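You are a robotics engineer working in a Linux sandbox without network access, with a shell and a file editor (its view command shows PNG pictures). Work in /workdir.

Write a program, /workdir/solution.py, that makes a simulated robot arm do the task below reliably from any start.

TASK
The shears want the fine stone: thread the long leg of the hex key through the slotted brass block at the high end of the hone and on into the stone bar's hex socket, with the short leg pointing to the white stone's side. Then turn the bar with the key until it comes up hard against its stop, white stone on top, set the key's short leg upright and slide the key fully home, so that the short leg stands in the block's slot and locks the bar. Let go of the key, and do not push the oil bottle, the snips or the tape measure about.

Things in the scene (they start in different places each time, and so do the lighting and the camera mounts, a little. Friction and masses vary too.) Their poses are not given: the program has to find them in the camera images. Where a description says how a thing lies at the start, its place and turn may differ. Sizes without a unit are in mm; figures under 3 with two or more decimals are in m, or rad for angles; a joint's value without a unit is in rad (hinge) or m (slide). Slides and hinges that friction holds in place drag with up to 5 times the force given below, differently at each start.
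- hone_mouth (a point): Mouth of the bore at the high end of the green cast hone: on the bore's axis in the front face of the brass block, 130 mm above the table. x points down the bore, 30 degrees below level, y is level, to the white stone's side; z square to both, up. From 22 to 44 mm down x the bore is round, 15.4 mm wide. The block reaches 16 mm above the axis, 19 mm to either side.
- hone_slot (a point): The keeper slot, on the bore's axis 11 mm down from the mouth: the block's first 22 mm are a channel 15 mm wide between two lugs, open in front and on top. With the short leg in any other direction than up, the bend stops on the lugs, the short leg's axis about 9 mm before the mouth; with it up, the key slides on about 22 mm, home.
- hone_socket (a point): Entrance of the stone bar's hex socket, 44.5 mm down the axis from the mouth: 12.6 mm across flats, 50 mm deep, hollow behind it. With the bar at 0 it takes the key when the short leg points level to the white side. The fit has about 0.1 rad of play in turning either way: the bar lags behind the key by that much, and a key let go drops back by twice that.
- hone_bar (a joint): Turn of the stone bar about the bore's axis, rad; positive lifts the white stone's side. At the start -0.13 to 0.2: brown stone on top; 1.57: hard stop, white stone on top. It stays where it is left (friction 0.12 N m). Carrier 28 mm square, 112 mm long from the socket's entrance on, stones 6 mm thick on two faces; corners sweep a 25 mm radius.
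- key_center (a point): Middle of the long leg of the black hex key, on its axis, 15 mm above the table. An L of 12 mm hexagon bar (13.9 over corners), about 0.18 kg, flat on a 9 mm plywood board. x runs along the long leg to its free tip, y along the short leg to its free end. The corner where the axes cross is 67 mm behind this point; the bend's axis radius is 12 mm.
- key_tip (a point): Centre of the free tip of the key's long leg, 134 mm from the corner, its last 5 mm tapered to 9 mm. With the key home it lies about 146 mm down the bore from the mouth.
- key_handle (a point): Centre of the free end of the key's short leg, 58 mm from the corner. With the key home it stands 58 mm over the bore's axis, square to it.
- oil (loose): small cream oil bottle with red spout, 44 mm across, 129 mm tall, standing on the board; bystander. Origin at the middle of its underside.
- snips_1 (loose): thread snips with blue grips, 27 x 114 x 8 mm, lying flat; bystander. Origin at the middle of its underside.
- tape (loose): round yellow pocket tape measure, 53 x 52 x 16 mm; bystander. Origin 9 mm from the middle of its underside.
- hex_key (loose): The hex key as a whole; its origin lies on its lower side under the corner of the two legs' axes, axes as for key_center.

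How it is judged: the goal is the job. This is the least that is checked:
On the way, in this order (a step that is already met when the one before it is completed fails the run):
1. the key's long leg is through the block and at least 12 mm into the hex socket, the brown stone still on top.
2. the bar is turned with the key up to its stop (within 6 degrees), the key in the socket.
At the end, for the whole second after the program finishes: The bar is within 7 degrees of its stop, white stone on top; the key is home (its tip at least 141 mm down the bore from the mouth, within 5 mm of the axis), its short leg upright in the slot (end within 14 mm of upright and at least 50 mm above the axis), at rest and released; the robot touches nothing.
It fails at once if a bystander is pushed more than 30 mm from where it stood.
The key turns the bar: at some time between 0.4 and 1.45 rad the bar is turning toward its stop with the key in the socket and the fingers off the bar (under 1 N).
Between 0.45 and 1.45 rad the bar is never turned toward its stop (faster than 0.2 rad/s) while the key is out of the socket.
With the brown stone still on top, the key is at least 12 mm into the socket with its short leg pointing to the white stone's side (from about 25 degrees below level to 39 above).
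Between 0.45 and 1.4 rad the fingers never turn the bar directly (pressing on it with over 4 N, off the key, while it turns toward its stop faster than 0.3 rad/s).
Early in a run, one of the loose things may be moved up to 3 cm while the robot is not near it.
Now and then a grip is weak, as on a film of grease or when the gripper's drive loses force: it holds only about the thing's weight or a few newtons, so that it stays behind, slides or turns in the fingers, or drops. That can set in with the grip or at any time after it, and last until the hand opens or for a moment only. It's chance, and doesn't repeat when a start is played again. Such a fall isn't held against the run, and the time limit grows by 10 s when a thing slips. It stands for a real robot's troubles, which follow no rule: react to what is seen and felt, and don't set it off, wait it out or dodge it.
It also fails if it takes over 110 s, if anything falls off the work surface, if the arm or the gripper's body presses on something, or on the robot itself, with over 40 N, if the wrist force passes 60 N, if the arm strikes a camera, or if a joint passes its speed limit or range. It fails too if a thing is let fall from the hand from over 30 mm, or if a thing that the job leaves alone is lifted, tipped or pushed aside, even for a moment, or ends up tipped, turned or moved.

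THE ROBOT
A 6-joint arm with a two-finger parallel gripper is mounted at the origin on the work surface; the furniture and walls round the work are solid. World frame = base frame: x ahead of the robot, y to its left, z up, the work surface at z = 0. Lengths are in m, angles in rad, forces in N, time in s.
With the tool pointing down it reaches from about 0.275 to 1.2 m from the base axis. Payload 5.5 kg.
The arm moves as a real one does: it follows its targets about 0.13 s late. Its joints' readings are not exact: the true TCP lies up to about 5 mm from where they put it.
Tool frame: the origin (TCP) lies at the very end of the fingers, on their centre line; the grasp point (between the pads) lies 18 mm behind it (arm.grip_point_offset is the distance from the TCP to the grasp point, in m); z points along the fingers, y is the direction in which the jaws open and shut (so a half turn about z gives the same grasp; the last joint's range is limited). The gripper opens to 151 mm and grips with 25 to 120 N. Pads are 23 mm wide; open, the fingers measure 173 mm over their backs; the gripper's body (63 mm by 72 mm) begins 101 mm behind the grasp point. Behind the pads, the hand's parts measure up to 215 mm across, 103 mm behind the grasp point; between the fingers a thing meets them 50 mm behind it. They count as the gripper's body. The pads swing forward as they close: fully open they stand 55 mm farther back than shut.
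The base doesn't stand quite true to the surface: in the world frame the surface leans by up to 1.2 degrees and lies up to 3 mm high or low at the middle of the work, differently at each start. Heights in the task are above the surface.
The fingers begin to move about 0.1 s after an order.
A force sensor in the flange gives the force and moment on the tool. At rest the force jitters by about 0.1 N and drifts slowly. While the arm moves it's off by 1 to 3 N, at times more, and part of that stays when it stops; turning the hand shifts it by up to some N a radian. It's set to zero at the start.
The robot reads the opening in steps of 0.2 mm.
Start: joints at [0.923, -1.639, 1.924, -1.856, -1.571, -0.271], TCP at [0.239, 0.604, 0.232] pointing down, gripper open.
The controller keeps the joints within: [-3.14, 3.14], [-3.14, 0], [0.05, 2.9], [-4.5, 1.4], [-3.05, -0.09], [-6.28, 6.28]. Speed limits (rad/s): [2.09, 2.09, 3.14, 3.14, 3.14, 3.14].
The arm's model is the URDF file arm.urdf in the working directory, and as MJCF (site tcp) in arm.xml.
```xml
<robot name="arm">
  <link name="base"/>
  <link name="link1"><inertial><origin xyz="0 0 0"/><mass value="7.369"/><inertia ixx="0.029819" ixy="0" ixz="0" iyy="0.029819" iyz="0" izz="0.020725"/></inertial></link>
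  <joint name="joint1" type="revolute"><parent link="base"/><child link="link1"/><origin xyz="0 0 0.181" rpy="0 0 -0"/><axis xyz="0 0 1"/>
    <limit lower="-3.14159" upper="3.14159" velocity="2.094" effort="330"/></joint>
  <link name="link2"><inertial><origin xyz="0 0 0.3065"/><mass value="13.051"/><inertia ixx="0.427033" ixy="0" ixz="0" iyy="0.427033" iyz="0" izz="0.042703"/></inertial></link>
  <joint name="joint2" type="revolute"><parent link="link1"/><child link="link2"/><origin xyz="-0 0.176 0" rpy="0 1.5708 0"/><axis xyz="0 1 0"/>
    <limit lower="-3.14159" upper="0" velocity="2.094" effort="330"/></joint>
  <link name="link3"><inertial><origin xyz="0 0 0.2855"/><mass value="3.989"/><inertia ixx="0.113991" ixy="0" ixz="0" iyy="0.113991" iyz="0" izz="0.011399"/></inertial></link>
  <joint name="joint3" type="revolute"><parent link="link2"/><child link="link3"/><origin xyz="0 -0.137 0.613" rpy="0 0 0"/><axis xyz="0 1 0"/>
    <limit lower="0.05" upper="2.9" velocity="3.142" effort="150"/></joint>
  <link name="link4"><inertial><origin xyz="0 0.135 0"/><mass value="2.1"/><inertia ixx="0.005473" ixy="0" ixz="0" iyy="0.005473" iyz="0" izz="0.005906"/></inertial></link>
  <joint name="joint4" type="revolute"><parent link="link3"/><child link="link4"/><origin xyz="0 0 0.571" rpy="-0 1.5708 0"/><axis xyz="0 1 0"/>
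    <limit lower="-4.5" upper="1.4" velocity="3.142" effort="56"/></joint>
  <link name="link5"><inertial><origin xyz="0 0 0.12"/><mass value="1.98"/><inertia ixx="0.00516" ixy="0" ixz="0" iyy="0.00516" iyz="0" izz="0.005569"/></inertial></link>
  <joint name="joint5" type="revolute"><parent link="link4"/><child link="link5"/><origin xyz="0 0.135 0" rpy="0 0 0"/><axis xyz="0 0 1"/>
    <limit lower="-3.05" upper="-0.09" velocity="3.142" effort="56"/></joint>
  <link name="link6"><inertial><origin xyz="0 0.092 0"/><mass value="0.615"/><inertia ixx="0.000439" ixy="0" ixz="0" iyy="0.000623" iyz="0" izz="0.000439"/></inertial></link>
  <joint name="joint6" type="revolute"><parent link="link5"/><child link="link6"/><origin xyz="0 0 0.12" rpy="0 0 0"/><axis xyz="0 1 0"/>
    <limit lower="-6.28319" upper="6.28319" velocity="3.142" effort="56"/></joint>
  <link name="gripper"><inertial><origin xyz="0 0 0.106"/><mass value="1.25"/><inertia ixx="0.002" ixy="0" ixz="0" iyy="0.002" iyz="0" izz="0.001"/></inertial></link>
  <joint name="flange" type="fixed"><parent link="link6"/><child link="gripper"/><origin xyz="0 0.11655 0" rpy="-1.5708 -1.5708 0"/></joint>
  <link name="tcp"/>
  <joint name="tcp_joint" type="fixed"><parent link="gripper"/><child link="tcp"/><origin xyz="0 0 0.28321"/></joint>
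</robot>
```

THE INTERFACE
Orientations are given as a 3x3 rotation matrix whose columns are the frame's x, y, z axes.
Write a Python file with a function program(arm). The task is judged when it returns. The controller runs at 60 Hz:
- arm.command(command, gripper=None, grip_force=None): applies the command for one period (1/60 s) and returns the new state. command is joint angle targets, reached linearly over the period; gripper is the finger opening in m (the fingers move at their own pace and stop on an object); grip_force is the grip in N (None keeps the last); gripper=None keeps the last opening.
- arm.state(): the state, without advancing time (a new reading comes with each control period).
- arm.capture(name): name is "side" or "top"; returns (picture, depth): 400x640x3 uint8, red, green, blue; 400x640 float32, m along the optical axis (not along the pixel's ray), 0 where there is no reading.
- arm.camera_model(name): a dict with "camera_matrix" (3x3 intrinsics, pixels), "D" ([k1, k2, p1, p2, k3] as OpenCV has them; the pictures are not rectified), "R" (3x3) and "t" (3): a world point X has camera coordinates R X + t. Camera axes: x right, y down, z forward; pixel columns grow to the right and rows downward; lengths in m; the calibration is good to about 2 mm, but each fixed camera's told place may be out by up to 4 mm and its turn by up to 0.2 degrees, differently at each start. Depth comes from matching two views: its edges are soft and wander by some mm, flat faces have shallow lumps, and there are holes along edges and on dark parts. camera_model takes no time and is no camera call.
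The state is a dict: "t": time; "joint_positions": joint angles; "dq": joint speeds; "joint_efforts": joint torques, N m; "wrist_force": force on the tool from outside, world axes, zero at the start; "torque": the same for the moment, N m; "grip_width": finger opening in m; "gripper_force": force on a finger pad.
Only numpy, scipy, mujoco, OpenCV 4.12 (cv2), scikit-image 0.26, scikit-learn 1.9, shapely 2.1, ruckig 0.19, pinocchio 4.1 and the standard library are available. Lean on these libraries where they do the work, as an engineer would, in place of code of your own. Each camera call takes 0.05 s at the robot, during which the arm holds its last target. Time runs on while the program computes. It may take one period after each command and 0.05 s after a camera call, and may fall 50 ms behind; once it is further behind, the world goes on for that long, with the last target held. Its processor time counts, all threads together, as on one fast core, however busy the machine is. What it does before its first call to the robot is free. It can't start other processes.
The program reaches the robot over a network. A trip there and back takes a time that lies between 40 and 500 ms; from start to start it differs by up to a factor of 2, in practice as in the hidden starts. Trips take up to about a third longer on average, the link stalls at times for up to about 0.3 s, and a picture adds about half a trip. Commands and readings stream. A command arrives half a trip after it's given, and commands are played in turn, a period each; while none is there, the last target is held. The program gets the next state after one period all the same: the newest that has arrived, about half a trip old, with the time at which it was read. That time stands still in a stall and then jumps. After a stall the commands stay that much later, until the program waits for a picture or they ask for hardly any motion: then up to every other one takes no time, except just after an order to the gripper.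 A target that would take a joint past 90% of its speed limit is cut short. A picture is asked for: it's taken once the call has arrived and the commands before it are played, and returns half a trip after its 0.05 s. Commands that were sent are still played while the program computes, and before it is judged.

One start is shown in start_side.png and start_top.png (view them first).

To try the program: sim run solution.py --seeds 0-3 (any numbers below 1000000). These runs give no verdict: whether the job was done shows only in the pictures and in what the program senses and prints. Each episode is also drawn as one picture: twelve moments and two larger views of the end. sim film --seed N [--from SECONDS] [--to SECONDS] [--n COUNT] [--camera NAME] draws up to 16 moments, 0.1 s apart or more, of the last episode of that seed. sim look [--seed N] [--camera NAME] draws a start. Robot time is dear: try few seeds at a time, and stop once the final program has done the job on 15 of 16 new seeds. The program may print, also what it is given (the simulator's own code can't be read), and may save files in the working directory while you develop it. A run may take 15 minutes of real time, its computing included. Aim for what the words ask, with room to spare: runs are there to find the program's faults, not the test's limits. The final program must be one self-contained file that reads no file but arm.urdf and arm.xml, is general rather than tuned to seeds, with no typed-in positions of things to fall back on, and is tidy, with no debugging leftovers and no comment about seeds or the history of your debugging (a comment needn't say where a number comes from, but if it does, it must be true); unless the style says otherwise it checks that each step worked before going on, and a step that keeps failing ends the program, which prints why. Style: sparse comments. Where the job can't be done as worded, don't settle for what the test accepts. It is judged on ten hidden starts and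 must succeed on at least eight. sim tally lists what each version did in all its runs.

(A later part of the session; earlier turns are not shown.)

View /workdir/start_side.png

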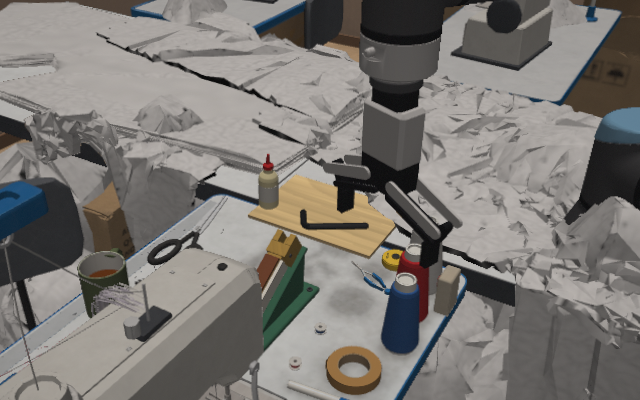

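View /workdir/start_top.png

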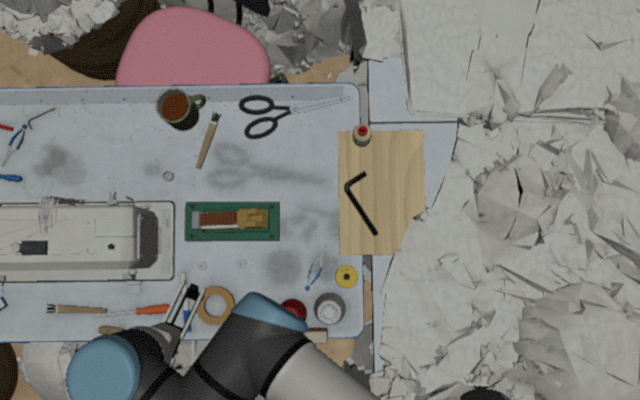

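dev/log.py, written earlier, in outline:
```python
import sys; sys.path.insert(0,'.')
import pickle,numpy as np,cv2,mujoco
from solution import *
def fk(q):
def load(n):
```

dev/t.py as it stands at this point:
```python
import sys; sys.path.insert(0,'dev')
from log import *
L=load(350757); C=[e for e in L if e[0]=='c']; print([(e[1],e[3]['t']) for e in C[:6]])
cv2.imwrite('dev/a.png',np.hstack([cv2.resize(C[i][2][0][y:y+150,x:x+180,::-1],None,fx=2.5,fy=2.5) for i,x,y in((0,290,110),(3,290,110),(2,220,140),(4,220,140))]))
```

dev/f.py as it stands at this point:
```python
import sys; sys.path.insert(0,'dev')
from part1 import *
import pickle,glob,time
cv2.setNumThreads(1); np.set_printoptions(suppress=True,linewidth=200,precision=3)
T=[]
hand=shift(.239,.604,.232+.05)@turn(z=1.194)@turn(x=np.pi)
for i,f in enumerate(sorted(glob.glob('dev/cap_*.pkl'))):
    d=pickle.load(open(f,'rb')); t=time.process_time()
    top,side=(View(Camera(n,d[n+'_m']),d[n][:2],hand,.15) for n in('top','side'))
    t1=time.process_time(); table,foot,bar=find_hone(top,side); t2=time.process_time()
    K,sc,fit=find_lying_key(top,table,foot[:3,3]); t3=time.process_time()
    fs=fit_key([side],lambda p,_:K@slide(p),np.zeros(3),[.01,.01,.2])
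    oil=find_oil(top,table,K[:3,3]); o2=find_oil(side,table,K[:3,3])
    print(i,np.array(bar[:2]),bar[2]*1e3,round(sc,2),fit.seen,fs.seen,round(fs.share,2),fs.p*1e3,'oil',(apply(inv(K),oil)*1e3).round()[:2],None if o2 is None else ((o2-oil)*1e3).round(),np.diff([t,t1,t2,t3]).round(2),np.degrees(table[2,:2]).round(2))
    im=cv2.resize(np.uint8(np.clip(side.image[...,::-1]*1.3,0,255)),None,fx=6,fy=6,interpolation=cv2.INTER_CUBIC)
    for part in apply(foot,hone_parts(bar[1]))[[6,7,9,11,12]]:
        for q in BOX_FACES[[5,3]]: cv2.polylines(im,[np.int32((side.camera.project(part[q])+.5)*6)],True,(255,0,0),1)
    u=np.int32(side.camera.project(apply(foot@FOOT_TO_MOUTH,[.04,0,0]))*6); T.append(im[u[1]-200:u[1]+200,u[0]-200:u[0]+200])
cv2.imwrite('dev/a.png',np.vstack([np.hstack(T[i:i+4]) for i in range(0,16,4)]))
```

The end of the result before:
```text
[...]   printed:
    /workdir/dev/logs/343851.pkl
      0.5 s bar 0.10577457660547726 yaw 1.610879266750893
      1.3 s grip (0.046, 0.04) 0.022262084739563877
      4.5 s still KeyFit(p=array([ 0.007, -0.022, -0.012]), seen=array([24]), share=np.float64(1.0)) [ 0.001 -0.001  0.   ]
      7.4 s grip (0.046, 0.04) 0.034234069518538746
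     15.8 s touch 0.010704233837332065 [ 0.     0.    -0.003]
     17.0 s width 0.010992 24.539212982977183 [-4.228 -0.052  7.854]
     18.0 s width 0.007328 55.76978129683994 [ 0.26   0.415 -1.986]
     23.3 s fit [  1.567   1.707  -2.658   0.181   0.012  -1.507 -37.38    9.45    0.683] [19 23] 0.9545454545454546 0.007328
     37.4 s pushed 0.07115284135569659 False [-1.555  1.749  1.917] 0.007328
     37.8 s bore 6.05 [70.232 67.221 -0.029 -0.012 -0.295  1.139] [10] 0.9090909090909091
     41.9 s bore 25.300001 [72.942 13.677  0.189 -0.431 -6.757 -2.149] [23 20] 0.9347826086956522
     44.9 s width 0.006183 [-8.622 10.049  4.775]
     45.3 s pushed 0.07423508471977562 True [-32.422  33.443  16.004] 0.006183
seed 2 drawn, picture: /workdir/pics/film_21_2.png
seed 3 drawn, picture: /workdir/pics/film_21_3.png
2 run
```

```bash
cd /workdir; python3 dev/log.py 343851 44.2 46 3; echo; python3 dev/log.py 350757 46.9 48.6 3; echo;  python3 dev/log.py 350757 53 56.5 6; sim film --seed 2 --from 46.5 --to 85 --n 16
```

```text
44.20 [374.5 322.  146.9] [-0.  0. -0.] [ 3.7 -0.7 -1.3] [ 0.03  2.14 -0.02] 33.9 0
44.24 [374.4 322.  146.8] [-0.  0. -0.] [ 3.5 -0.8 -1.5] [ 0.03  2.14 -0.02] 33.9 0
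44.29 [374.5 322.  146.9] [ 0. -0.  0.] [ 3.3 -0.7 -1.3] [ 0.02  2.13 -0.02] 33.9 0
44.34 [374.5 322.  146.9] [ 0. -0.  0.] [ 3.3 -0.7 -1.2] [ 0.03  2.14 -0.01] 33.9 0
44.40 [374.5 322.  146.9] [0. 0. 0.] [ 3.5 -0.7 -1.2] [ 0.02  2.14 -0.02] 33.9 0
44.43 [374.4 322.  146.9] [-0. -0.  0.] [ 3.4 -0.8 -1.3] [ 0.03  2.14 -0.02] 33.9 0
44.48 [374.5 322.  146.9] [0. 0. 0.] [ 3.3 -1.  -1.3] [ 0.02  2.14 -0.02] 33.9 0
44.52 [374.5 322.  146.9] [0. 0. 0.] [ 3.5 -0.7 -1.3] [ 0.03  2.14 -0.02] 33.9 0
44.59 [374.5 322.  146.9] [ 0. -0.  0.] [ 3.1 -0.7 -1.1] [ 0.02  2.14 -0.01] 25.0 0
44.64 [374.4 322.4 146.9] [-0.1 -0.4  0. ] [ 3.9 14.4  4.9] [-5.71  2.31 -0.08] 17.2 7
44.69 [374.3 323.3 147.1] [ 0.1 -1.4  0.2] [ 5.3 15.7 -1.5] [-6.48  2.85 -0.36] 9.6 31
44.74 [374.4 323.1 147.3] [ 0.2 -1.1  0.3] [  6.7   9.6 -11.4] [-4.48  3.42 -0.54] 6.4 72
44.77 [374.4 323.1 147.3] [ 0.3 -1.1  0.4] [  6.4   9.6 -10.9] [-4.46  3.38 -0.54] 6.4 72
44.84 [374.4 323.1 147.3] [ 0.3 -1.1  0.4] [  6.6   9.6 -10.1] [-4.42  3.32 -0.53] 6.2 72
44.88 [374.4 323.1 147.3] [ 0.3 -1.1  0.4] [  6.7   9.6 -10.3] [-4.42  3.31 -0.53] 6.2 72
44.91 [374.4 323.1 147.4] [ 0.3 -1.2  0.4] [  6.4   9.6 -10.1] [-4.43  3.3  -0.53] 6.2 72
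44.96 [374.4 323.1 147.3] [ 0.4 -0.8  0.5] [  6.8   9.9 -10.1] [-4.43  3.31 -0.53] 6.2 72
45.03 [374.4 323.1 147.3] [0.7 0.1 0.8] [  6.3   9.9 -10.1] [-4.42  3.3  -0.53] 6.2 72
45.09 [374.4 323.1 147.3] [1.  0.9 1.1] [ 6.4  9.4 -9.8] [-4.42  3.31 -0.53] 6.2 72
45.12 [374.4 323.1 147.3] [1.4 1.8 1.4] [  6.5   9.8 -10. ] [-4.42  3.31 -0.53] 6.2 72
45.17 [374.3 323.2 147.3] [1.7 2.7 1.7] [  6.6   8.9 -11.2] [-4.13  3.36 -0.53] 6.2 73
45.21 [374.4 323.3 147.3] [2.  3.5 2. ] [  7.2   4.8 -16.1] [-2.51  3.63 -0.57] 6.2 73
45.27 [374.4 323.5 147. ] [2.2 4.2 2. ] [  8.5  -5.4 -28.3] [ 1.4   4.11 -0.66] 6.2 76
45.34 [374.5 323.8 146.5] [ 0.4 -0.4 -0.5] [  9.9 -20.9 -45.7] [ 7.43  4.52 -0.83] 6.2 79

46.90 [478.8 398.2 150.8] [ 0. -0. -0.] [-3.   1.6 -2. ] [-0.08 -2.1   0.02] 33.9 0
46.96 [478.9 398.2 150.9] [-0. -0. -0.] [-3.2  1.7 -2.3] [-0.08 -2.1   0.02] 33.9 0
47.01 [478.8 398.3 150.9] [ 0. -0.  0.] [-3.1  1.5 -2. ] [-0.08 -2.09  0.02] 33.9 0
47.06 [478.8 398.2 150.8] [ 0. -0. -0.] [-3.   1.4 -2.3] [-0.08 -2.09  0.03] 33.9 0
47.11 [478.8 398.3 150.9] [-0.  0.  0.] [-3.   1.4 -2. ] [-0.08 -2.09  0.02] 30.2 0
47.16 [478.8 398.2 150.8] [ 0.1 -0.  -0. ] [-3.2  1.7 -2.1] [-0.08 -2.1   0.02] 22.4 0
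47.21 [478.9 398.3 150.9] [-0.1  0.   0. ] [-3.1 -0.1 -0.1] [ 0.78 -2.03  0.05] 14.4 2
47.26 [478.9 398.4 151. ] [-0.1  0.2  0.1] [ -2.8   6.9 -12. ] [-1.97 -1.95 -0.12] 7.8 61
47.31 [479.  398.3 151.2] [-0.3  0.   0.1] [-2.4  3.  -7.7] [-0.59 -1.89 -0.13] 6.6 72
47.34 [478.9 398.3 151.2] [-0.3  0.1  0.1] [-2.5  3.4 -7.9] [-0.62 -1.89 -0.13] 6.6 72
47.41 [479.  398.3 151.2] [-0.3  0.   0.1] [-2.6  3.4 -7.6] [-0.6  -1.88 -0.14] 6.6 72
47.45 [479.  398.3 151.2] [-0.3  0.1  0.2] [-2.3  3.2 -7.6] [-0.59 -1.89 -0.13] 6.6 72
47.51 [478.9 398.3 151.2] [-0.3  0.   0.1] [-2.6  3.2 -7.7] [-0.59 -1.89 -0.14] 6.6 72
47.55 [478.9 398.3 151.2] [-0.6 -0.8  0.5] [-2.3  3.3 -7.7] [-0.58 -1.89 -0.13] 6.6 72
47.60 [479.  398.3 151.2] [-1.  -1.7  0.9] [-2.3  3.4 -7.5] [-0.58 -1.89 -0.13] 6.6 72
47.66 [478.9 398.3 151.2] [-1.3 -2.5  1.3] [-2.6  3.3 -7.4] [-0.59 -1.88 -0.14] 6.6 72
47.70 [478.9 398.3 151.1] [-1.5 -3.4  1.6] [-2.5  3.8 -8.7] [-0.88 -1.9  -0.14] 6.6 72
47.75 [478.9 398.5 151. ] [-1.8 -4.1  1.9] [ -3.    9.9 -15.2] [-2.92 -2.06 -0.19] 6.6 73
47.80 [479.  398.7 150.8] [-2.  -4.5  1.9] [ -2.1  16.  -21.1] [-5.4  -1.76 -0.26] 6.6 74
47.85 [479.1 399.  150.6] [-0.1  0.6 -0.6] [ -1.2  19.4 -24.5] [-6.77 -1.52 -0.33] 6.6 75
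47.91 [479.2 399.7 150.1] [ 0.2  1.3 -1. ] [ -1.3  21.3 -26.9] [-7.54 -1.47 -0.37] 6.6 75
47.95 [479.2 400.3 149.7] [ 0.4  1.9 -1.3] [ -1.5  23.1 -28.4] [-8.08 -1.45 -0.39] 6.9 75
47.98 [479.3 400.6 149.6] [ 0.5  2.2 -1.4] [ -0.9  23.7 -29.2] [-8.37 -1.42 -0.4 ] 6.9 76
48.02 [479.3 400.7 149.5] [ 0.6  2.3 -1.4] [ -0.4  12.2 -16.2] [-3.82 -1.14 -0.33] 6.6 73
48.09 [478.9 400.4 150.3] [ 0.4  2.  -0.6] [-3.1 -9.1  3.7] [ 4.12 -2.29 -0.01] 7.3 64
48.13 [478.7 399.9 150.6] [ 0.2  1.5 -0.3] [-2.4  2.9 -2.1] [-0.37 -1.98  0.02] 13.1 0
48.20 [478.8 398.8 150.9] [-0.   0.4 -0.1] [-3.2  1.9 -1.6] [-0.12 -2.09  0.01] 23.6 0
48.25 [478.7 398.6 150.9] [ 0.   0.2 -0. ] [-3.1  1.8 -1.7] [-0.1  -2.1   0.02] 31.6 0
48.31 [478.7 398.4 151. ] [-0.  0.  0.] [-2.8  1.6 -1.4] [-0.08 -2.09  0.02] 33.9 0
48.34 [478.7 398.4 150.9] [-0.  0.  0.] [-2.6  1.5 -1.5] [-0.08 -2.09  0.02] 33.9 0
48.41 [478.7 398.4 150.9] [ 0.  0. -0.] [-2.7  1.6 -1.6] [-0.08 -2.09  0.01] 33.9 0
48.45 [478.7 398.4 151. ] [-0.  0.  0.] [-2.7  1.6 -1.7] [-0.08 -2.1   0.02] 33.9 0
48.48 [478.7 398.4 150.9] [-0.  0. -0.] [-3.1  1.6 -1.7] [-0.08 -2.09  0.01] 33.9 0
48.56 [478.7 398.4 151. ] [-0.   0.  -1.3] [-2.8  1.6 -1.9] [-0.07 -2.1   0.02] 33.9 0
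48.59 [478.7 398.4 150.9] [-0.  0. -6.] [-3.   1.5 -1.4] [-0.08 -2.09  0.01] 33.9 0

53.00 [479.6 398.7 150.5] [-0.  0.  0.] [-2.8  1.9 -2.4] [-0.08 -2.1   0.01] 33.9 0
53.06 [479.6 398.7 150.5] [ 0. -0. -0.] [-3.3  2.  -2.2] [-0.08 -2.11  0.02] 33.9 0
53.19 [479.6 398.7 150.5] [-0. -0. -0.] [-2.9  1.8 -2.1] [-0.08 -2.09  0.02] 32.5 0
53.28 [479.6 398.7 150.5] [-0. -0. -0.] [-3.1  1.9 -2.2] [-0.08 -2.1   0.02] 18.3 0
53.40 [479.7 398.8 150.7] [-0.3  0.1  0.1] [-2.9  2.1 -7.7] [-0.19 -2.   -0.1 ] 6.9 72
53.46 [479.7 398.8 150.8] [-0.3  0.1  0.2] [-3.1  2.2 -7.4] [-0.27 -2.   -0.08] 6.9 72
53.58 [479.7 398.9 150.8] [-0.2  0.1  0.2] [-3.2  1.8 -7.4] [-0.11 -2.12 -0.06] 6.9 72
53.69 [479.6 399.  150.6] [-0.6 -0.9  0.6] [-2.9 -0.5 -3.2] [ 0.72 -2.05 -0.02] 8.7 46
53.79 [479.7 399.  150.7] [-1.3 -2.6  1.4] [-3.2 -0.4 -2.5] [ 0.76 -2.04 -0.01] 8.9 43
53.89 [479.6 399.1 150.6] [-1.8 -4.1  2.1] [-2.9  2.7 -5.8] [-0.39 -2.03 -0.04] 8.9 43
54.00 [479.7 399.9 149.9] [-1.7 -4.3  1.8] [-2.7  8.5 -7.4] [-2.55 -2.01  0.03] 9.2 43
54.09 [479.7 401.2 148.9] [-1.5 -4.3  1.7] [-2.5  8.2 -7.1] [-2.52 -1.98  0.06] 9.2 43
54.19 [479.8 402.6 148.1] [-1.6 -4.5  1.7] [-2.9  8.  -7.2] [-2.49 -1.98  0.05] 9.2 43
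54.30 [479.8 403.9 147.4] [-1.5 -4.2  1.6] [-2.8  8.3 -7.2] [-2.49 -1.97  0.05] 9.2 43
54.39 [479.9 405.1 146.7] [-1.6 -4.3  1.7] [-2.4  8.4 -7. ] [-2.5  -1.95  0.05] 9.4 43
54.50 [479.9 406.6 145.8] [-1.5 -4.4  1.7] [-2.3  8.  -7.1] [-2.49 -1.93  0.04] 9.4 43
54.60 [480.  407.9 145.2] [-1.6 -4.3  1.7] [-2.3  8.4 -7. ] [-2.5  -1.93  0.04] 9.4 43
54.70 [480.  409.2 144.5] [-1.6 -4.2  1.7] [-2.3  8.5 -7. ] [-2.51 -1.9   0.04] 9.4 43
54.80 [480.  410.5 143.7] [-1.5 -4.3  1.7] [-2.3  8.2 -7.4] [-2.53 -1.88  0.04] 9.4 43
54.89 [480.1 411.7 143.1] [-1.6 -4.3  1.7] [-2.2  8.3 -7.1] [-2.54 -1.87  0.04] 9.4 43
54.99 [480.1 413.  142.3] [-1.5 -4.4  1.7] [-2.4  8.5 -7.2] [-2.55 -1.86  0.03] 9.4 43
55.10 [480.2 414.4 141.6] [-1.6 -4.3  1.7] [-2.3  8.4 -7.1] [-2.57 -1.83  0.04] 9.4 43
55.19 [480.2 415.6 140.9] [-1.6 -4.3  1.7] [-1.8  8.6 -7.1] [-2.59 -1.81  0.02] 9.4 43
55.30 [480.3 417.1 140.1] [-1.6 -4.2  1.7] [-2.2  8.  -7.7] [-2.62 -1.78  0.03] 9.4 43
55.39 [480.3 418.2 139.4] [-1.6 -4.4  1.7] [-1.8  8.5 -7.1] [-2.64 -1.76  0.02] 9.4 43
55.48 [480.4 419.3 138.8] [-1.6 -4.3  1.7] [-1.8  8.5 -7.3] [-2.68 -1.75  0.03] 9.4 43
55.58 [480.4 420.7 138. ] [-1.6 -4.4  1.7] [-1.3  8.6 -6.9] [-2.71 -1.72  0.02] 9.4 43
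55.70 [480.5 422.2 137.2] [-1.6 -4.3  1.7] [-1.8  8.5 -7.3] [-2.73 -1.7   0.03] 9.4 43
55.80 [480.5 423.4 136.6] [-1.  -3.9  0.6] [-1.5  8.8 -7.1] [-2.77 -1.68  0.03] 9.4 43
55.86 [480.5 424.2 136.2] [-0.2 -3.8 -0.8] [-1.   9.  -7.8] [-2.8  -1.67  0.02] 9.4 43
55.86 [480.5 424.2 136.2] [ 0.4 -4.4 -1.9] [-1.   9.  -7.8] [-2.8  -1.67  0.02] 9.4 43
56.09 [480.4 426.9 135.3] [ 1.7 -2.3 -3.4] [-2.3  2.3 -0.9] [-0.33 -2.02  0.06] 9.4 42
56.18 [480.2 427.2 135.4] [ 2.4 -2.7 -4.2] [-3.2  2.6 -0.8] [-0.26 -2.09  0.06] 9.4 42
56.27 [479.9 427.6 135.9] [ 2.9 -2.9 -4.7] [-4.1  2.1 -0.5] [-0.12 -2.06  0.04] 9.4 42
56.40 [479.7 428.5 137.5] [ 2.5 -2.7 -4.4] [-3.7  2.3 -0.6] [-0.02 -2.03  0.04] 9.4 42
56.50 [479.6 429.2 138.7] [ 2.4 -2.6 -4.4] [-3.4  1.4  0.1] [ 0.06 -1.95  0.02] 9.4 41
picture: /workdir/pics/part_1_2.png
```

```bash
cd /workdir; python3 dev/log.py 350757 53.55 53.8 1; echo; python3 dev/log.py 350757 63 66.6 6; echo; python3 dev/log.py 350757 72.9 74.3 5; echo; python3 dev/log.py 350757 80 83 5;  python3 dev/log.py 350757 9
```

View /workdir/pics/part_1_2.png

View /workdir/dev/a.png

```text
53.55 [479.7 398.8 150.7] [-0.2  0.1  0.1] [-3.2  2.1 -7.2] [-0.12 -2.13 -0.06] 6.9 72
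53.57 [479.7 398.9 150.8] [-0.2  0.2  0.2] [-3.6  1.9 -7.3] [-0.12 -2.12 -0.06] 6.9 72
53.58 [479.7 398.9 150.8] [-0.2  0.1  0.2] [-3.2  1.8 -7.4] [-0.11 -2.12 -0.06] 6.9 72
53.58 [479.7 398.9 150.8] [-0.2  0.1  0.2] [-3.2  1.8 -7.4] [-0.11 -2.12 -0.06] 6.9 72
53.58 [479.7 398.9 150.7] [-0.2  0.1  0.2] [-3.2  1.8 -7.3] [-0.11 -2.12 -0.05] 6.9 72
53.60 [479.7 398.8 150.8] [-0.3  0.1  0.2] [-3.   2.1 -7.2] [-0.11 -2.13 -0.06] 6.9 72
53.62 [479.7 398.8 150.7] [-0.3 -0.2  0.3] [-3.4  2.  -7.1] [-0.12 -2.13 -0.06] 6.9 72
53.66 [479.6 399.  150.7] [-0.4 -0.3  0.4] [-3.3 -0.4 -2.9] [ 0.71 -2.09 -0.02] 8.7 47
53.67 [479.6 399.  150.7] [-0.5 -0.6  0.5] [-2.9 -0.2 -3.4] [ 0.61 -2.07 -0.02] 8.7 47
53.69 [479.6 399.  150.6] [-0.6 -0.9  0.6] [-2.9 -0.5 -3.2] [ 0.72 -2.05 -0.02] 8.7 46
53.69 [479.6 399.  150.6] [-0.7 -1.2  0.8] [-2.9 -0.5 -3.2] [ 0.72 -2.05 -0.02] 8.7 46
53.71 [479.6 398.9 150.6] [-0.8 -1.5  0.9] [-2.9 -0.9 -2.4] [ 0.87 -2.05 -0.01] 8.9 44
53.73 [479.6 399.  150.7] [-0.9 -1.8  1. ] [-3.  -0.4 -2.7] [ 0.76 -2.04 -0.02] 8.9 44
53.74 [479.6 399.  150.7] [-1.  -2.1  1.1] [-2.9 -0.5 -2.8] [ 0.79 -2.03 -0.02] 8.9 44
53.77 [479.6 399.  150.6] [-1.1 -2.4  1.2] [-3.2 -0.6 -2.7] [ 0.76 -2.05 -0.02] 8.9 43
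53.79 [479.7 399.  150.7] [-1.3 -2.6  1.4] [-3.2 -0.4 -2.5] [ 0.76 -2.04 -0.01] 8.9 43
53.80 [479.7 399.  150.7] [-1.4 -2.9  1.5] [-2.8 -0.7 -2.7] [ 0.77 -2.04 -0.01] 8.9 43

63.00 [514.9 448.2 178.1] [ 0.6 -1.  -1.3] [-2.6  6.3  2.9] [ 0.48  1.5  -0.48] 9.2 43
63.08 [515.1 448.2 178.1] [ 0.7 -1.1 -1.4] [-2.8  6.6  2.8] [ 0.51  1.51 -0.47] 9.2 43
63.20 [515.6 448.2 178.1] [ 0.7 -1.  -1.3] [-2.6  7.   2.8] [ 0.51  1.51 -0.48] 9.2 43
63.30 [516.  448.2 178.2] [ 0.7 -1.  -1.3] [-2.6  6.4  3.4] [ 0.55  1.53 -0.48] 9.2 43
63.40 [516.4 448.2 178.2] [ 0.7 -1.  -1.3] [-2.5  7.7  2.5] [ 0.23  1.34 -0.5 ] 9.2 43
63.49 [516.7 448.1 178.2] [ 0.7 -1.1 -1.4] [-3.5  9.   2.1] [-0.22  1.15 -0.54] 9.2 44
63.58 [516.9 448.1 178.3] [ 0.8 -1.2 -1.4] [-3.3  9.6  1.8] [-0.51  1.08 -0.56] 9.2 44
63.69 [517.3 448.  178.3] [ 0.7 -1.2 -1.4] [-3.9 11.1  1.8] [-0.88  0.98 -0.59] 9.2 44
63.80 [517.6 448.  178.4] [ 0.7 -1.2 -1.4] [-4.1 11.9  2.1] [-1.25  0.99 -0.63] 9.2 44
63.88 [517.9 447.9 178.5] [ 0.7 -1.2 -1.4] [-4.2 12.9  2.2] [-1.67  0.88 -0.65] 9.2 45
64.00 [518.3 447.8 178.5] [ 0.6 -1.2 -1.4] [-4.  13.3  2.6] [-1.82  0.92 -0.66] 9.2 45
64.10 [518.6 447.8 178.6] [ 0.6 -1.2 -1.4] [-4.3 14.9  2.5] [-2.3   0.83 -0.69] 9.2 46
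64.20 [518.9 447.7 178.7] [ 0.6 -1.2 -1.5] [-4.  14.8  2.9] [-2.38  0.91 -0.71] 9.2 46
64.26 [519.1 447.6 178.7] [ 0.6 -1.2 -1.6] [-4.2 15.5  2.6] [-2.52  0.84 -0.72] 9.2 46
64.36 [519.4 447.5 178.8] [ 0.7 -1.2 -1.5] [-4.6 16.1  3. ] [-2.82  0.78 -0.74] 9.2 47
64.50 [519.8 447.4 178.9] [ 0.6 -1.2 -1.5] [-4.4 16.8  2.1] [-3.15  0.67 -0.78] 9.2 48
64.60 [520.1 447.3 179. ] [ 0.6 -1.2 -1.5] [-4.2 17.6  2.4] [-3.31  0.78 -0.76] 9.4 46
64.67 [520.3 447.2 179.1] [ 0.6 -1.2 -1.5] [-4.3 17.9  2.6] [-3.55  0.71 -0.74] 9.6 43
64.80 [520.6 447.1 179.2] [ 0.6 -1.2 -1.5] [-4.7 18.8  2. ] [-3.83  0.66 -0.74] 9.8 43
64.88 [520.9 447.  179.3] [ 0.6 -1.2 -1.6] [-4.8 19.1  2. ] [-3.95  0.66 -0.75] 9.8 43
64.99 [521.2 446.9 179.5] [ 0.6 -1.3 -1.5] [-4.6 19.1  2.5] [-4.12  0.61 -0.76] 9.8 43
65.09 [521.7 446.4 179.5] [ 0.3 -1.3 -1.3] [-1.2 23.9 -7.3] [-5.62  1.73 -1.28] 6.6 74
65.19 [522.2 446.4 179.7] [ 0.4 -1.1 -1.1] [-1.7 19.7 -1.2] [-4.21  1.81 -1.26] 6.4 73
65.28 [522.4 446.4 179.7] [ 0.3 -1.  -0.9] [-1.3 18.5 -1.9] [-3.67  2.01 -1.24] 6.4 73
65.40 [522.8 446.3 179.7] [ 0.2 -0.9 -0.6] [-0.8 17.  -2.2] [-2.83  2.39 -1.24] 6.4 73
65.49 [523.1 446.2 179.7] [ 0.1 -0.8 -0.3] [-1.  15.   2.1] [-2.03  2.1  -1.25] 6.4 73
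65.58 [523.3 446.2 179.7] [ 0.  -0.7 -0.2] [-2.3 14.4  3. ] [-1.81  1.7  -1.26] 6.4 73
65.70 [523.6 446.5 179.1] [-0.1 -0.1 -0.2] [-0.7  2.6  2. ] [2.03 2.08 0.05] 24.7 0
65.78 [523.8 446.6 179.3] [-0.  0. -0.] [-0.7  2.5  2.3] [2.01 2.09 0.06] 33.9 0
65.88 [523.8 446.6 179.3] [-0.  0. -0.] [-0.6  2.5  2.5] [2.01 2.09 0.05] 33.9 0
66.00 [523.8 446.6 179.3] [ 0.   0.  -0.6] [-0.3  2.3  2.2] [2.02 2.09 0.05] 33.9 0
66.10 [523.8 446.6 179.3] [  0.   -0.  -11.2] [-0.7  2.2  2.3] [2.01 2.08 0.05] 33.9 0
66.20 [523.8 446.5 179.3] [ -0.   -0.  -33.2] [-0.6  2.4  2.3] [2.02 2.08 0.05] 33.9 0
66.29 [524.4 446.3 179.7] [ -0.   -0.1 -52.4] [-0.7  2.3  3.3] [2.01 2.08 0.05] 33.9 0
66.40 [531.9 444.3 183.7] [  0.1  -0.1 -50.4] [-0.3  2.6  4.1] [2.02 2.08 0.05] 33.9 0
66.46 [540.5 442.1 188.2] [ -0.3   0.3 -40.8] [-0.2  2.5  4. ] [2.02 2.08 0.06] 33.9 0
66.57 [559.6 437.  197.9] [ -7.2   7.1 -23.6] [-0.7  1.7  0.5] [2.03 2.08 0.05] 33.9 0

72.90 [517.4 444.9 181.3] [ 0. -0.  0.] [-1.4  2.8  1.2] [1.73 1.94 0.06] 33.9 0
72.97 [517.4 444.9 181.3] [ 0. -0. -0.] [-1.6  2.8  1.3] [1.73 1.94 0.06] 33.9 0
73.08 [517.4 444.9 181.2] [-0. -0. -0.] [-1.5  2.6  1.1] [1.74 1.94 0.06] 33.9 0
73.16 [517.4 444.9 181.2] [ 0.  0. -0.] [-1.4  2.9  0.9] [1.73 1.94 0.06] 33.9 0
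73.23 [517.4 444.9 181.2] [-0.  0.  0.] [-1.5  2.8  1.3] [1.74 1.94 0.06] 28.9 0
73.33 [517.4 445.1 181.2] [0.1 0.1 0. ] [-2.5  3.5 -0.8] [ 1.56  1.24 -0.06] 13.1 6
73.42 [518.  445.2 182. ] [0.4 0.1 0.9] [ -7.8   5.8 -11.2] [ 1.07 -0.59 -0.91] 5.7 74
73.50 [518.1 445.3 182.1] [0.5 0.2 1. ] [ -6.8   6.2 -10.6] [ 0.95 -0.51 -0.9 ] 5.7 74
73.58 [518.1 445.2 182.1] [0.5 0.2 1. ] [ -6.9   6.2 -10.4] [ 0.95 -0.51 -0.9 ] 5.7 74
73.64 [518.1 445.2 182.1] [ 0.1 -0.7  1.3] [ -7.    6.  -10.2] [ 0.95 -0.52 -0.9 ] 5.7 74
73.74 [518.1 445.3 182.1] [-0.5 -2.2  1.9] [ -6.9   6.1 -10.4] [ 0.95 -0.52 -0.9 ] 5.7 74
73.80 [518.1 445.3 182.1] [-0.9 -1.8  2.5] [ -6.8   6.2 -10.6] [ 0.87 -0.5  -0.9 ] 5.7 74
73.91 [518.1 445.8 182. ] [-1.  -0.8  3.1] [ -7.4  17.  -18.4] [-3.29 -0.7  -0.89] 5.7 73
73.99 [518.1 446.4 181.7] [-1.2  0.5  3.6] [ -7.4  18.8 -20.5] [-4.11 -0.93 -0.89] 5.7 74
74.07 [517.6 446.9 181.4] [-1.4  1.5  3.6] [ -7.9  16.4 -17.9] [-3.12 -1.02 -0.86] 5.7 73
74.16 [516.8 447.3 181.5] [-1.3  2.   3.7] [ -7.   12.6 -15.3] [-1.92 -0.82 -0.79] 5.7 73
74.25 [515.7 447.5 181.4] [-1.2  2.2  3.6] [ -7.5   8.2 -11.4] [-0.38 -0.73 -0.74] 5.7 73

80.00 [521.9 447.4 181.6] [-1.6  2.5  4. ] [ 0.4 -1.6 -6. ] [ 3.88  2.22 -0.82] 5.7 75
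80.08 [520.9 447.6 181.7] [-1.5  2.5  3.9] [-0.1 -2.1 -5. ] [ 3.78  1.99 -0.8 ] 5.7 74
80.17 [519.9 447.7 181.9] [-1.4  2.4  3.8] [-1.2 -1.3 -4.1] [ 3.71  1.61 -0.77] 5.7 74
80.24 [519.  447.8 182. ] [-1.4  2.5  3.9] [-1.9 -1.1 -4. ] [ 3.6   1.18 -0.73] 5.7 74
80.32 [518.1 447.9 182. ] [-1.3  2.5  3.9] [-3.1 -0.6 -3.5] [ 3.48  0.77 -0.71] 5.7 73
80.41 [517.  448.  182.1] [-1.2  2.4  3.8] [-4.1 -1.  -3.3] [ 3.27  0.4  -0.66] 5.7 73
80.49 [516.  448.1 182. ] [-1.2  2.4  3.7] [-4.4 -0.4 -2.8] [ 3.1   0.1  -0.62] 5.7 73
80.58 [514.9 448.1 182. ] [-1.1  2.4  3.6] [-5.4 -0.6 -2.6] [ 2.93 -0.14 -0.59] 5.7 73
80.64 [514.2 448.2 182. ] [-1.2  2.5  3.9] [-5.5 -0.5 -2.3] [ 2.85 -0.22 -0.58] 5.7 73
80.74 [513.  448.2 182. ] [-1.1  1.3  3.3] [-5.1  0.4 -1.9] [ 2.66 -0.15 -0.57] 5.7 73
80.83 [512.  448.1 181.9] [-1.1 -0.1  2.8] [-5.   0.4 -3.4] [ 2.53  0.03 -0.59] 5.7 73
80.92 [511.1 448.  181.7] [-1.2 -1.5  2.4] [-3.6  0.8 -3.7] [ 2.48  0.29 -0.61] 5.7 73
81.00 [510.3 448.1 181.6] [-1.  -2.2  2. ] [-2.4  1.  -2.8] [ 2.49  1.12 -0.6 ] 5.7 73
81.08 [510.1 448.3 181.6] [-0.9 -2.4  1.8] [-1.1  8.2 -8.6] [-0.41  1.44 -0.62] 5.7 72
81.17 [509.9 448.6 181.4] [-0.9 -2.7  1.7] [ -1.1  17.3 -14.6] [-3.96  1.39 -0.67] 5.7 72
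81.24 [509.9 448.9 181.3] [ 0.6  0.4 -0.3] [ -1.   24.7 -19. ] [-6.89  1.33 -0.72] 5.5 73
81.33 [509.9 449.2 181.2] [ 1.2  0.4 -1.4] [ -0.8  29.6 -21.3] [-9.1   1.42 -0.76] 5.7 74
81.41 [510.  448.7 181.5] [ 0.9 -0.6 -1. ] [-0.7 13.2 -6.3] [-2.31  1.81 -0.67] 5.5 74
81.50 [510.3 448.4 181.7] [ 0.2 -0.1  0.1] [-1.6  3.4 -0.2] [ 1.35  1.44 -0.66] 5.5 75
81.58 [511.  448.4 181.8] [-0.5  0.6  1.4] [-1.8  1.1 -0.2] [ 2.03  0.98 -0.63] 5.5 76
81.67 [511.3 448.3 181.6] [-1.2  1.3  2.2] [-3.9  5.9 -5.3] [ 0.21  0.01 -0.68] 5.5 75
81.74 [511.1 448.4 181.6] [-1.4  1.7  2.8] [-4.   5.  -5.1] [ 0.62  0.21 -0.64] 5.5 76
81.83 [510.3 448.4 181.5] [-1.3  1.3  2.7] [-1.8  3.6 -4.4] [ 1.21  1.18 -0.63] 5.5 76
81.91 [509.6 448.4 181.5] [-1.4  0.   2.5] [-0.1  2.7 -3.9] [ 1.47  1.82 -0.62] 5.5 77
82.00 [508.7 448.3 181.3] [-1.4 -1.4  2.1] [ 1.9  1.5 -5.6] [ 1.82  2.47 -0.59] 5.5 76
82.08 [508.1 448.4 181.2] [-1.3 -2.2  2. ] [ 4.2  5.1 -5.9] [ 0.52  3.38 -0.56] 5.5 75
82.17 [507.8 448.6 181. ] [-1.2 -2.5  1.8] [  4.2  14.2 -12.8] [-3.13  3.29 -0.6 ] 5.5 74
82.24 [507.9 448.9 180.9] [0.1 0.8 0.4] [  4.4  22.8 -18.9] [-6.46  3.28 -0.64] 5.5 73
82.33 [507.9 449.1 180.8] [0.2 1.  0.3] [  3.9  30.1 -23.1] [-9.34  3.09 -0.7 ] 5.5 74
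82.40 [508.  449.1 180.9] [0.1 1.  0.4] [  3.5  31.  -23.9] [-9.91  3.02 -0.71] 5.5 75
82.50 [507.9 448.4 181.1] [-0.2  0.4  0.6] [3.8 2.4 3.8] [ 1.52  3.56 -0.41] 8.2 44
82.57 [507.5 448.4 180.7] [-0.1  0.3 -0. ] [-1.9  2.9  1.6] [1.27 1.48 0.05] 18.5 0
82.67 [507.3 448.3 180.9] [-0.   0.1 -0. ] [-1.4  2.9  0.8] [1.3  1.52 0.05] 33.4 0
82.75 [507.3 448.3 180.9] [0. 0. 0.] [-1.4  2.5  1. ] [1.3  1.52 0.04] 33.9 0
82.83 [507.3 448.3 180.9] [ 0.   0.1 -0. ] [-1.5  2.3  1.2] [1.41 1.47 0.04] 33.9 0
82.91 [507.3 448.3 180.9] [ 0.   0.  -0.2] [-1.6  2.3  1.2] [1.42 1.48 0.05] 33.9 0
82.99 [507.3 448.3 180.9] [ 0.  0. -6.] [-1.6  2.4  1.3] [1.42 1.47 0.04] 33.9 0
```

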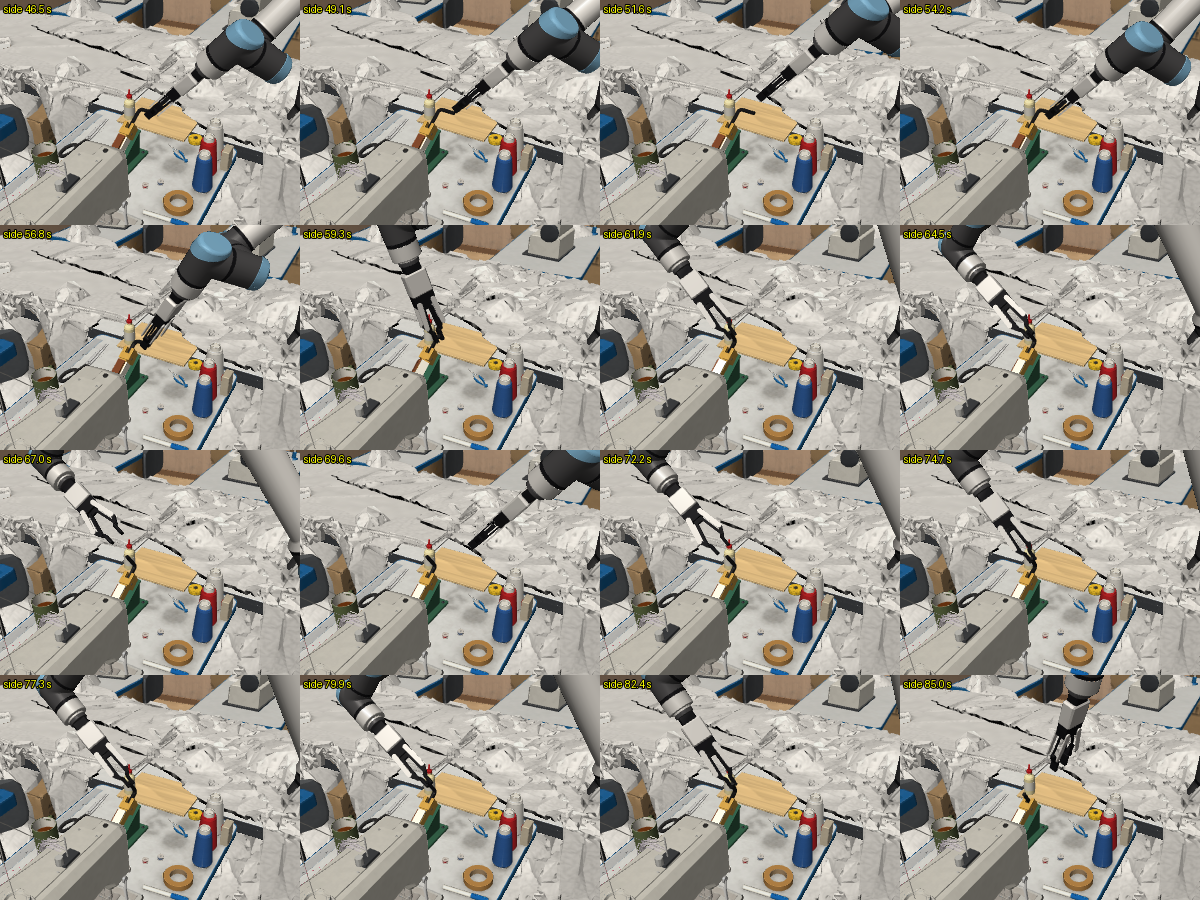

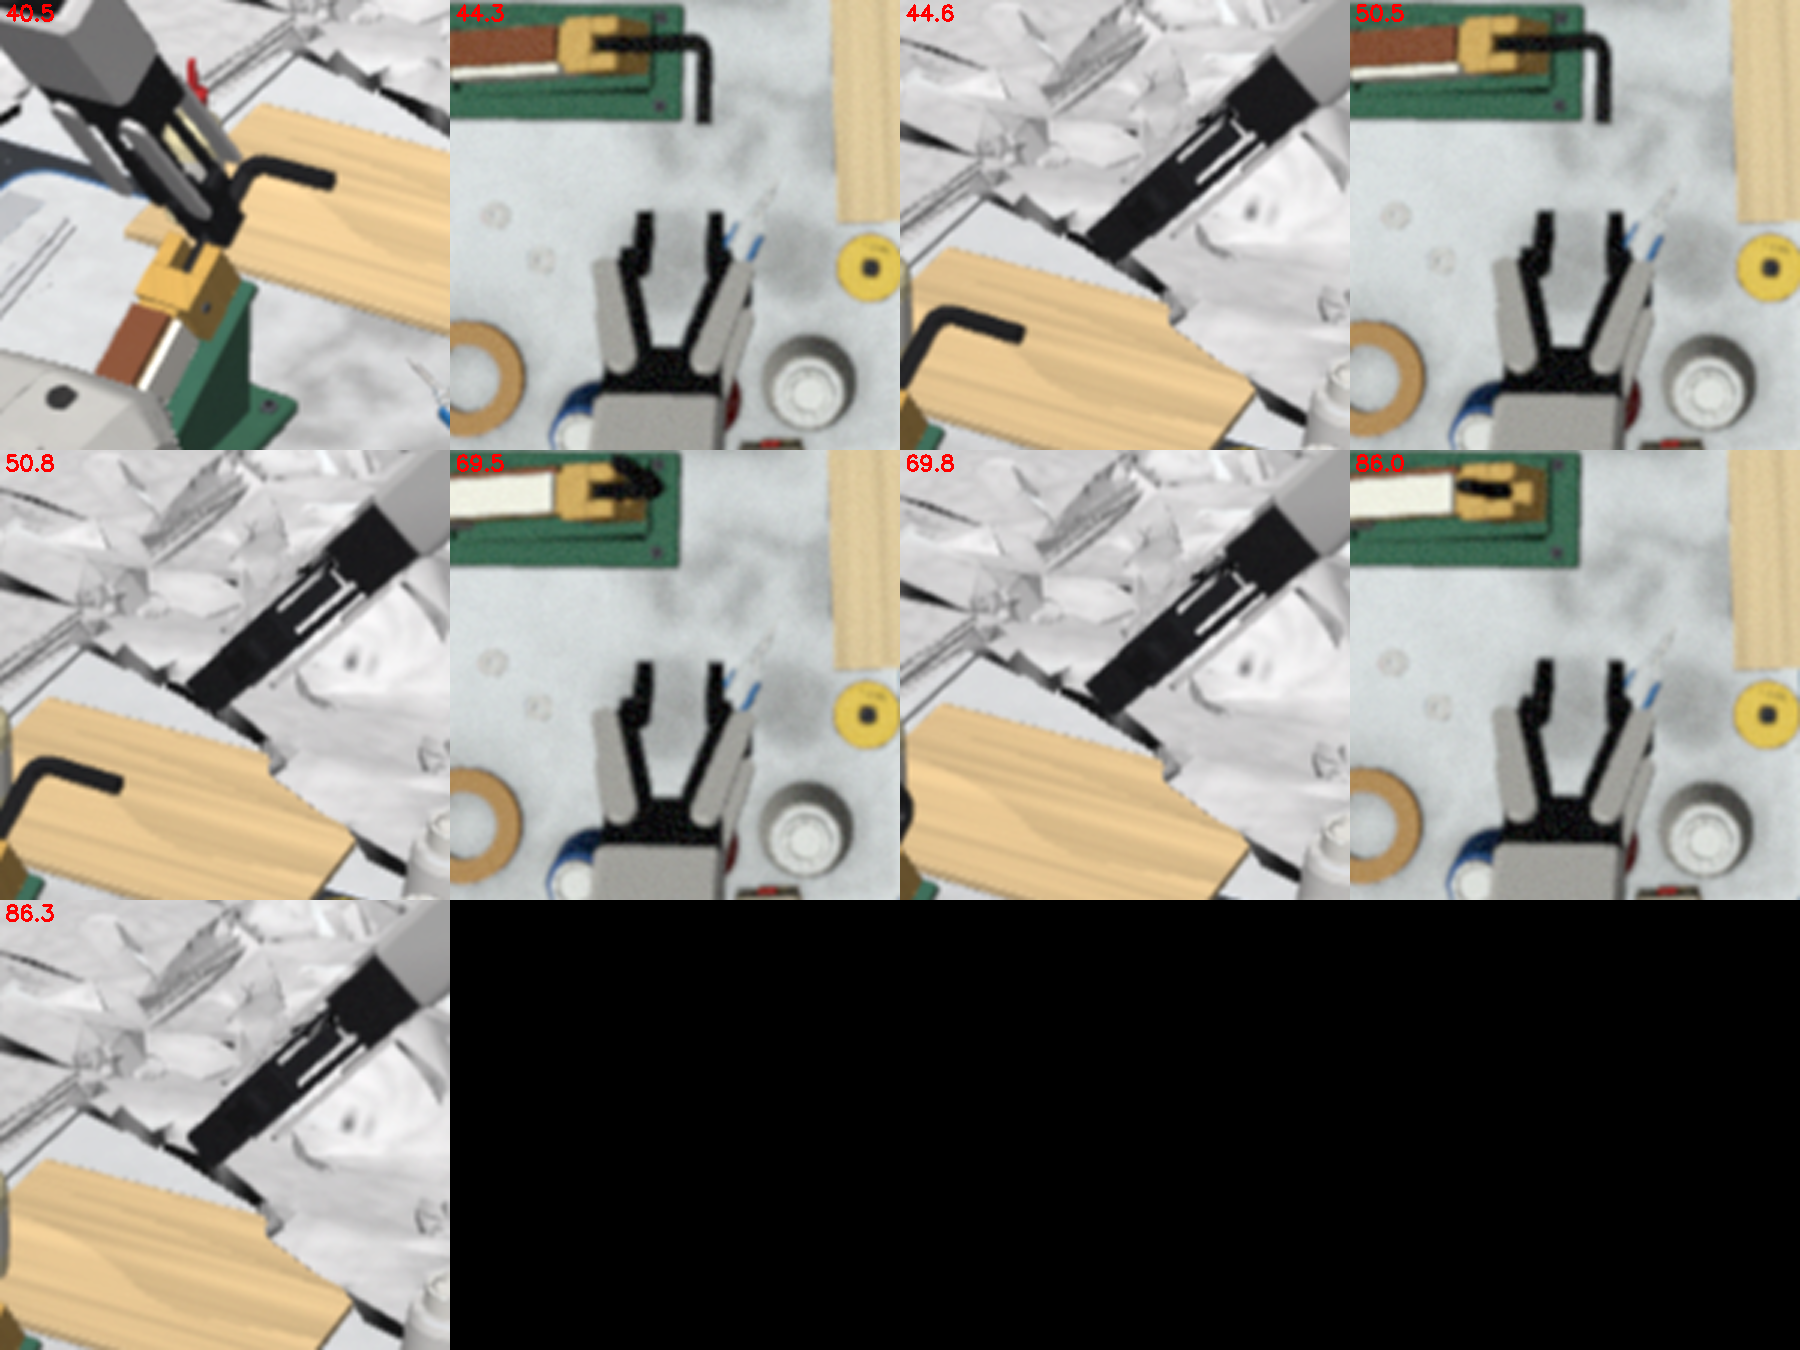

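```bash
cd /workdir; cat > dev/bar.py <<'E'
import sys; sys.path.insert(0,'dev')
from log import *
def setup(L):
    cams={n:Camera(n,L[0][1][n]) for n in('top','side')}
    C=[e for e in L if e[0]=='c']
    V=lambda es: View(cams[es[0][1]],[e[2] for e in es],fk(es[0][3]['joint_positions']),es[0][3]['grip_width'])
    return C,V,find_hone(V(C[:2]),V(C[2:3]))
if __name__=='__main__':
    L=load(sys.argv[1]); C,V,(table,foot,bar)=setup(L); print(bar)
    for e in C[-int(sys.argv[2]):]:
        v=V([e]); keep=v.free&(cv2.dilate(np.uint8(v.valid&(v.cloud[...,2]>.17)),np.ones((11,11)))==0) if e[1]=='side' else v.free
        print(e[1],e[3]['t'],[fit_boxes(v,lambda p:apply(foot,hone_parts(p[0])),[a],[.05],.6,6,keep) for a in (1.4,1.7)])
E
python3 dev/bar.py 350757 4
```

```text
0.0791183797974129
top 69.475 [array([1.396]), array([1.594])]
side 69.8083 [array([1.528]), array([1.678])]
top 86.0083 [array([1.456]), array([1.568])]
side 86.325 [array([1.513]), array([1.662])]
```

```bash
cd /workdir; sed -i 's/,.6,6,keep/,.6,25,keep/' dev/bar.py; python3 dev/bar.py 350757 4
cat > dev/t.py <<'E'
import sys; sys.path.insert(0,'dev')
from log import *
import glob
hand=shift(.239,.604,.232+.05)@turn(z=1.194)@turn(x=np.pi)
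for i,f in enumerate(sorted(glob.glob('dev/cap_*.pkl'))):
    d=pickle.load(open(f,'rb'))
    top,side=(View(Camera(n,d[n+'_m']),d[n][:2],hand,.15) for n in('top','side'))
    table,foot,bar=find_hone(top,side); o=[]
    for v in top,side:
        keep=v.free&(cv2.dilate(np.uint8(v.valid&(v.cloud[...,2]>.17)),np.ones((11,11)))==0) if v is side else v.free
        o+=[fit_boxes(v,lambda p:apply(foot,hone_parts(p[0])),[a],[.05],.6,12,keep)[0] for a in (-.15,.25)]
    print(i,round(bar,3),np.array(o))
E
python3 dev/t.py
```

```text
0.0791183797974129
top 69.475 [array([1.396]), array([1.585])]
side 69.8083 [array([1.534]), array([1.651])]
top 86.0083 [array([1.498]), array([1.558])]
side 86.325 [array([1.521]), array([1.649])]
0 0.049 [0.025 0.034 0.089 0.089]
1 0.112 [0.097 0.101 0.141 0.141]
2 0.079 [0.072 0.077 0.078 0.101]
3 0.044 [0.03  0.037 0.026 0.058]
4 0.056 [ 0.046  0.054 -0.07   0.117]
5 0.036 [0.026 0.027 0.05  0.049]
6 0.129 [ 0.11   0.121 -0.079  0.156]
7 0.133 [-0.127  0.137 -0.071  0.164]
8 0.152 [ 0.15   0.154 -0.057  0.184]
9 0.011 [-0.01   0.001  0.004  0.297]
10 -0.079 [-0.093 -0.093 -0.067 -0.065]
11 -0.045 [-0.057 -0.055 -0.028 -0.029]
12 -0.084 [-0.107 -0.1   -0.069 -0.07 ]
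13 0.135 [0.131 0.148 0.124 0.152]
14 0.021 [0.009 0.012 0.033 0.034]
15 0.015 [0.    0.002 0.026 0.308]
```

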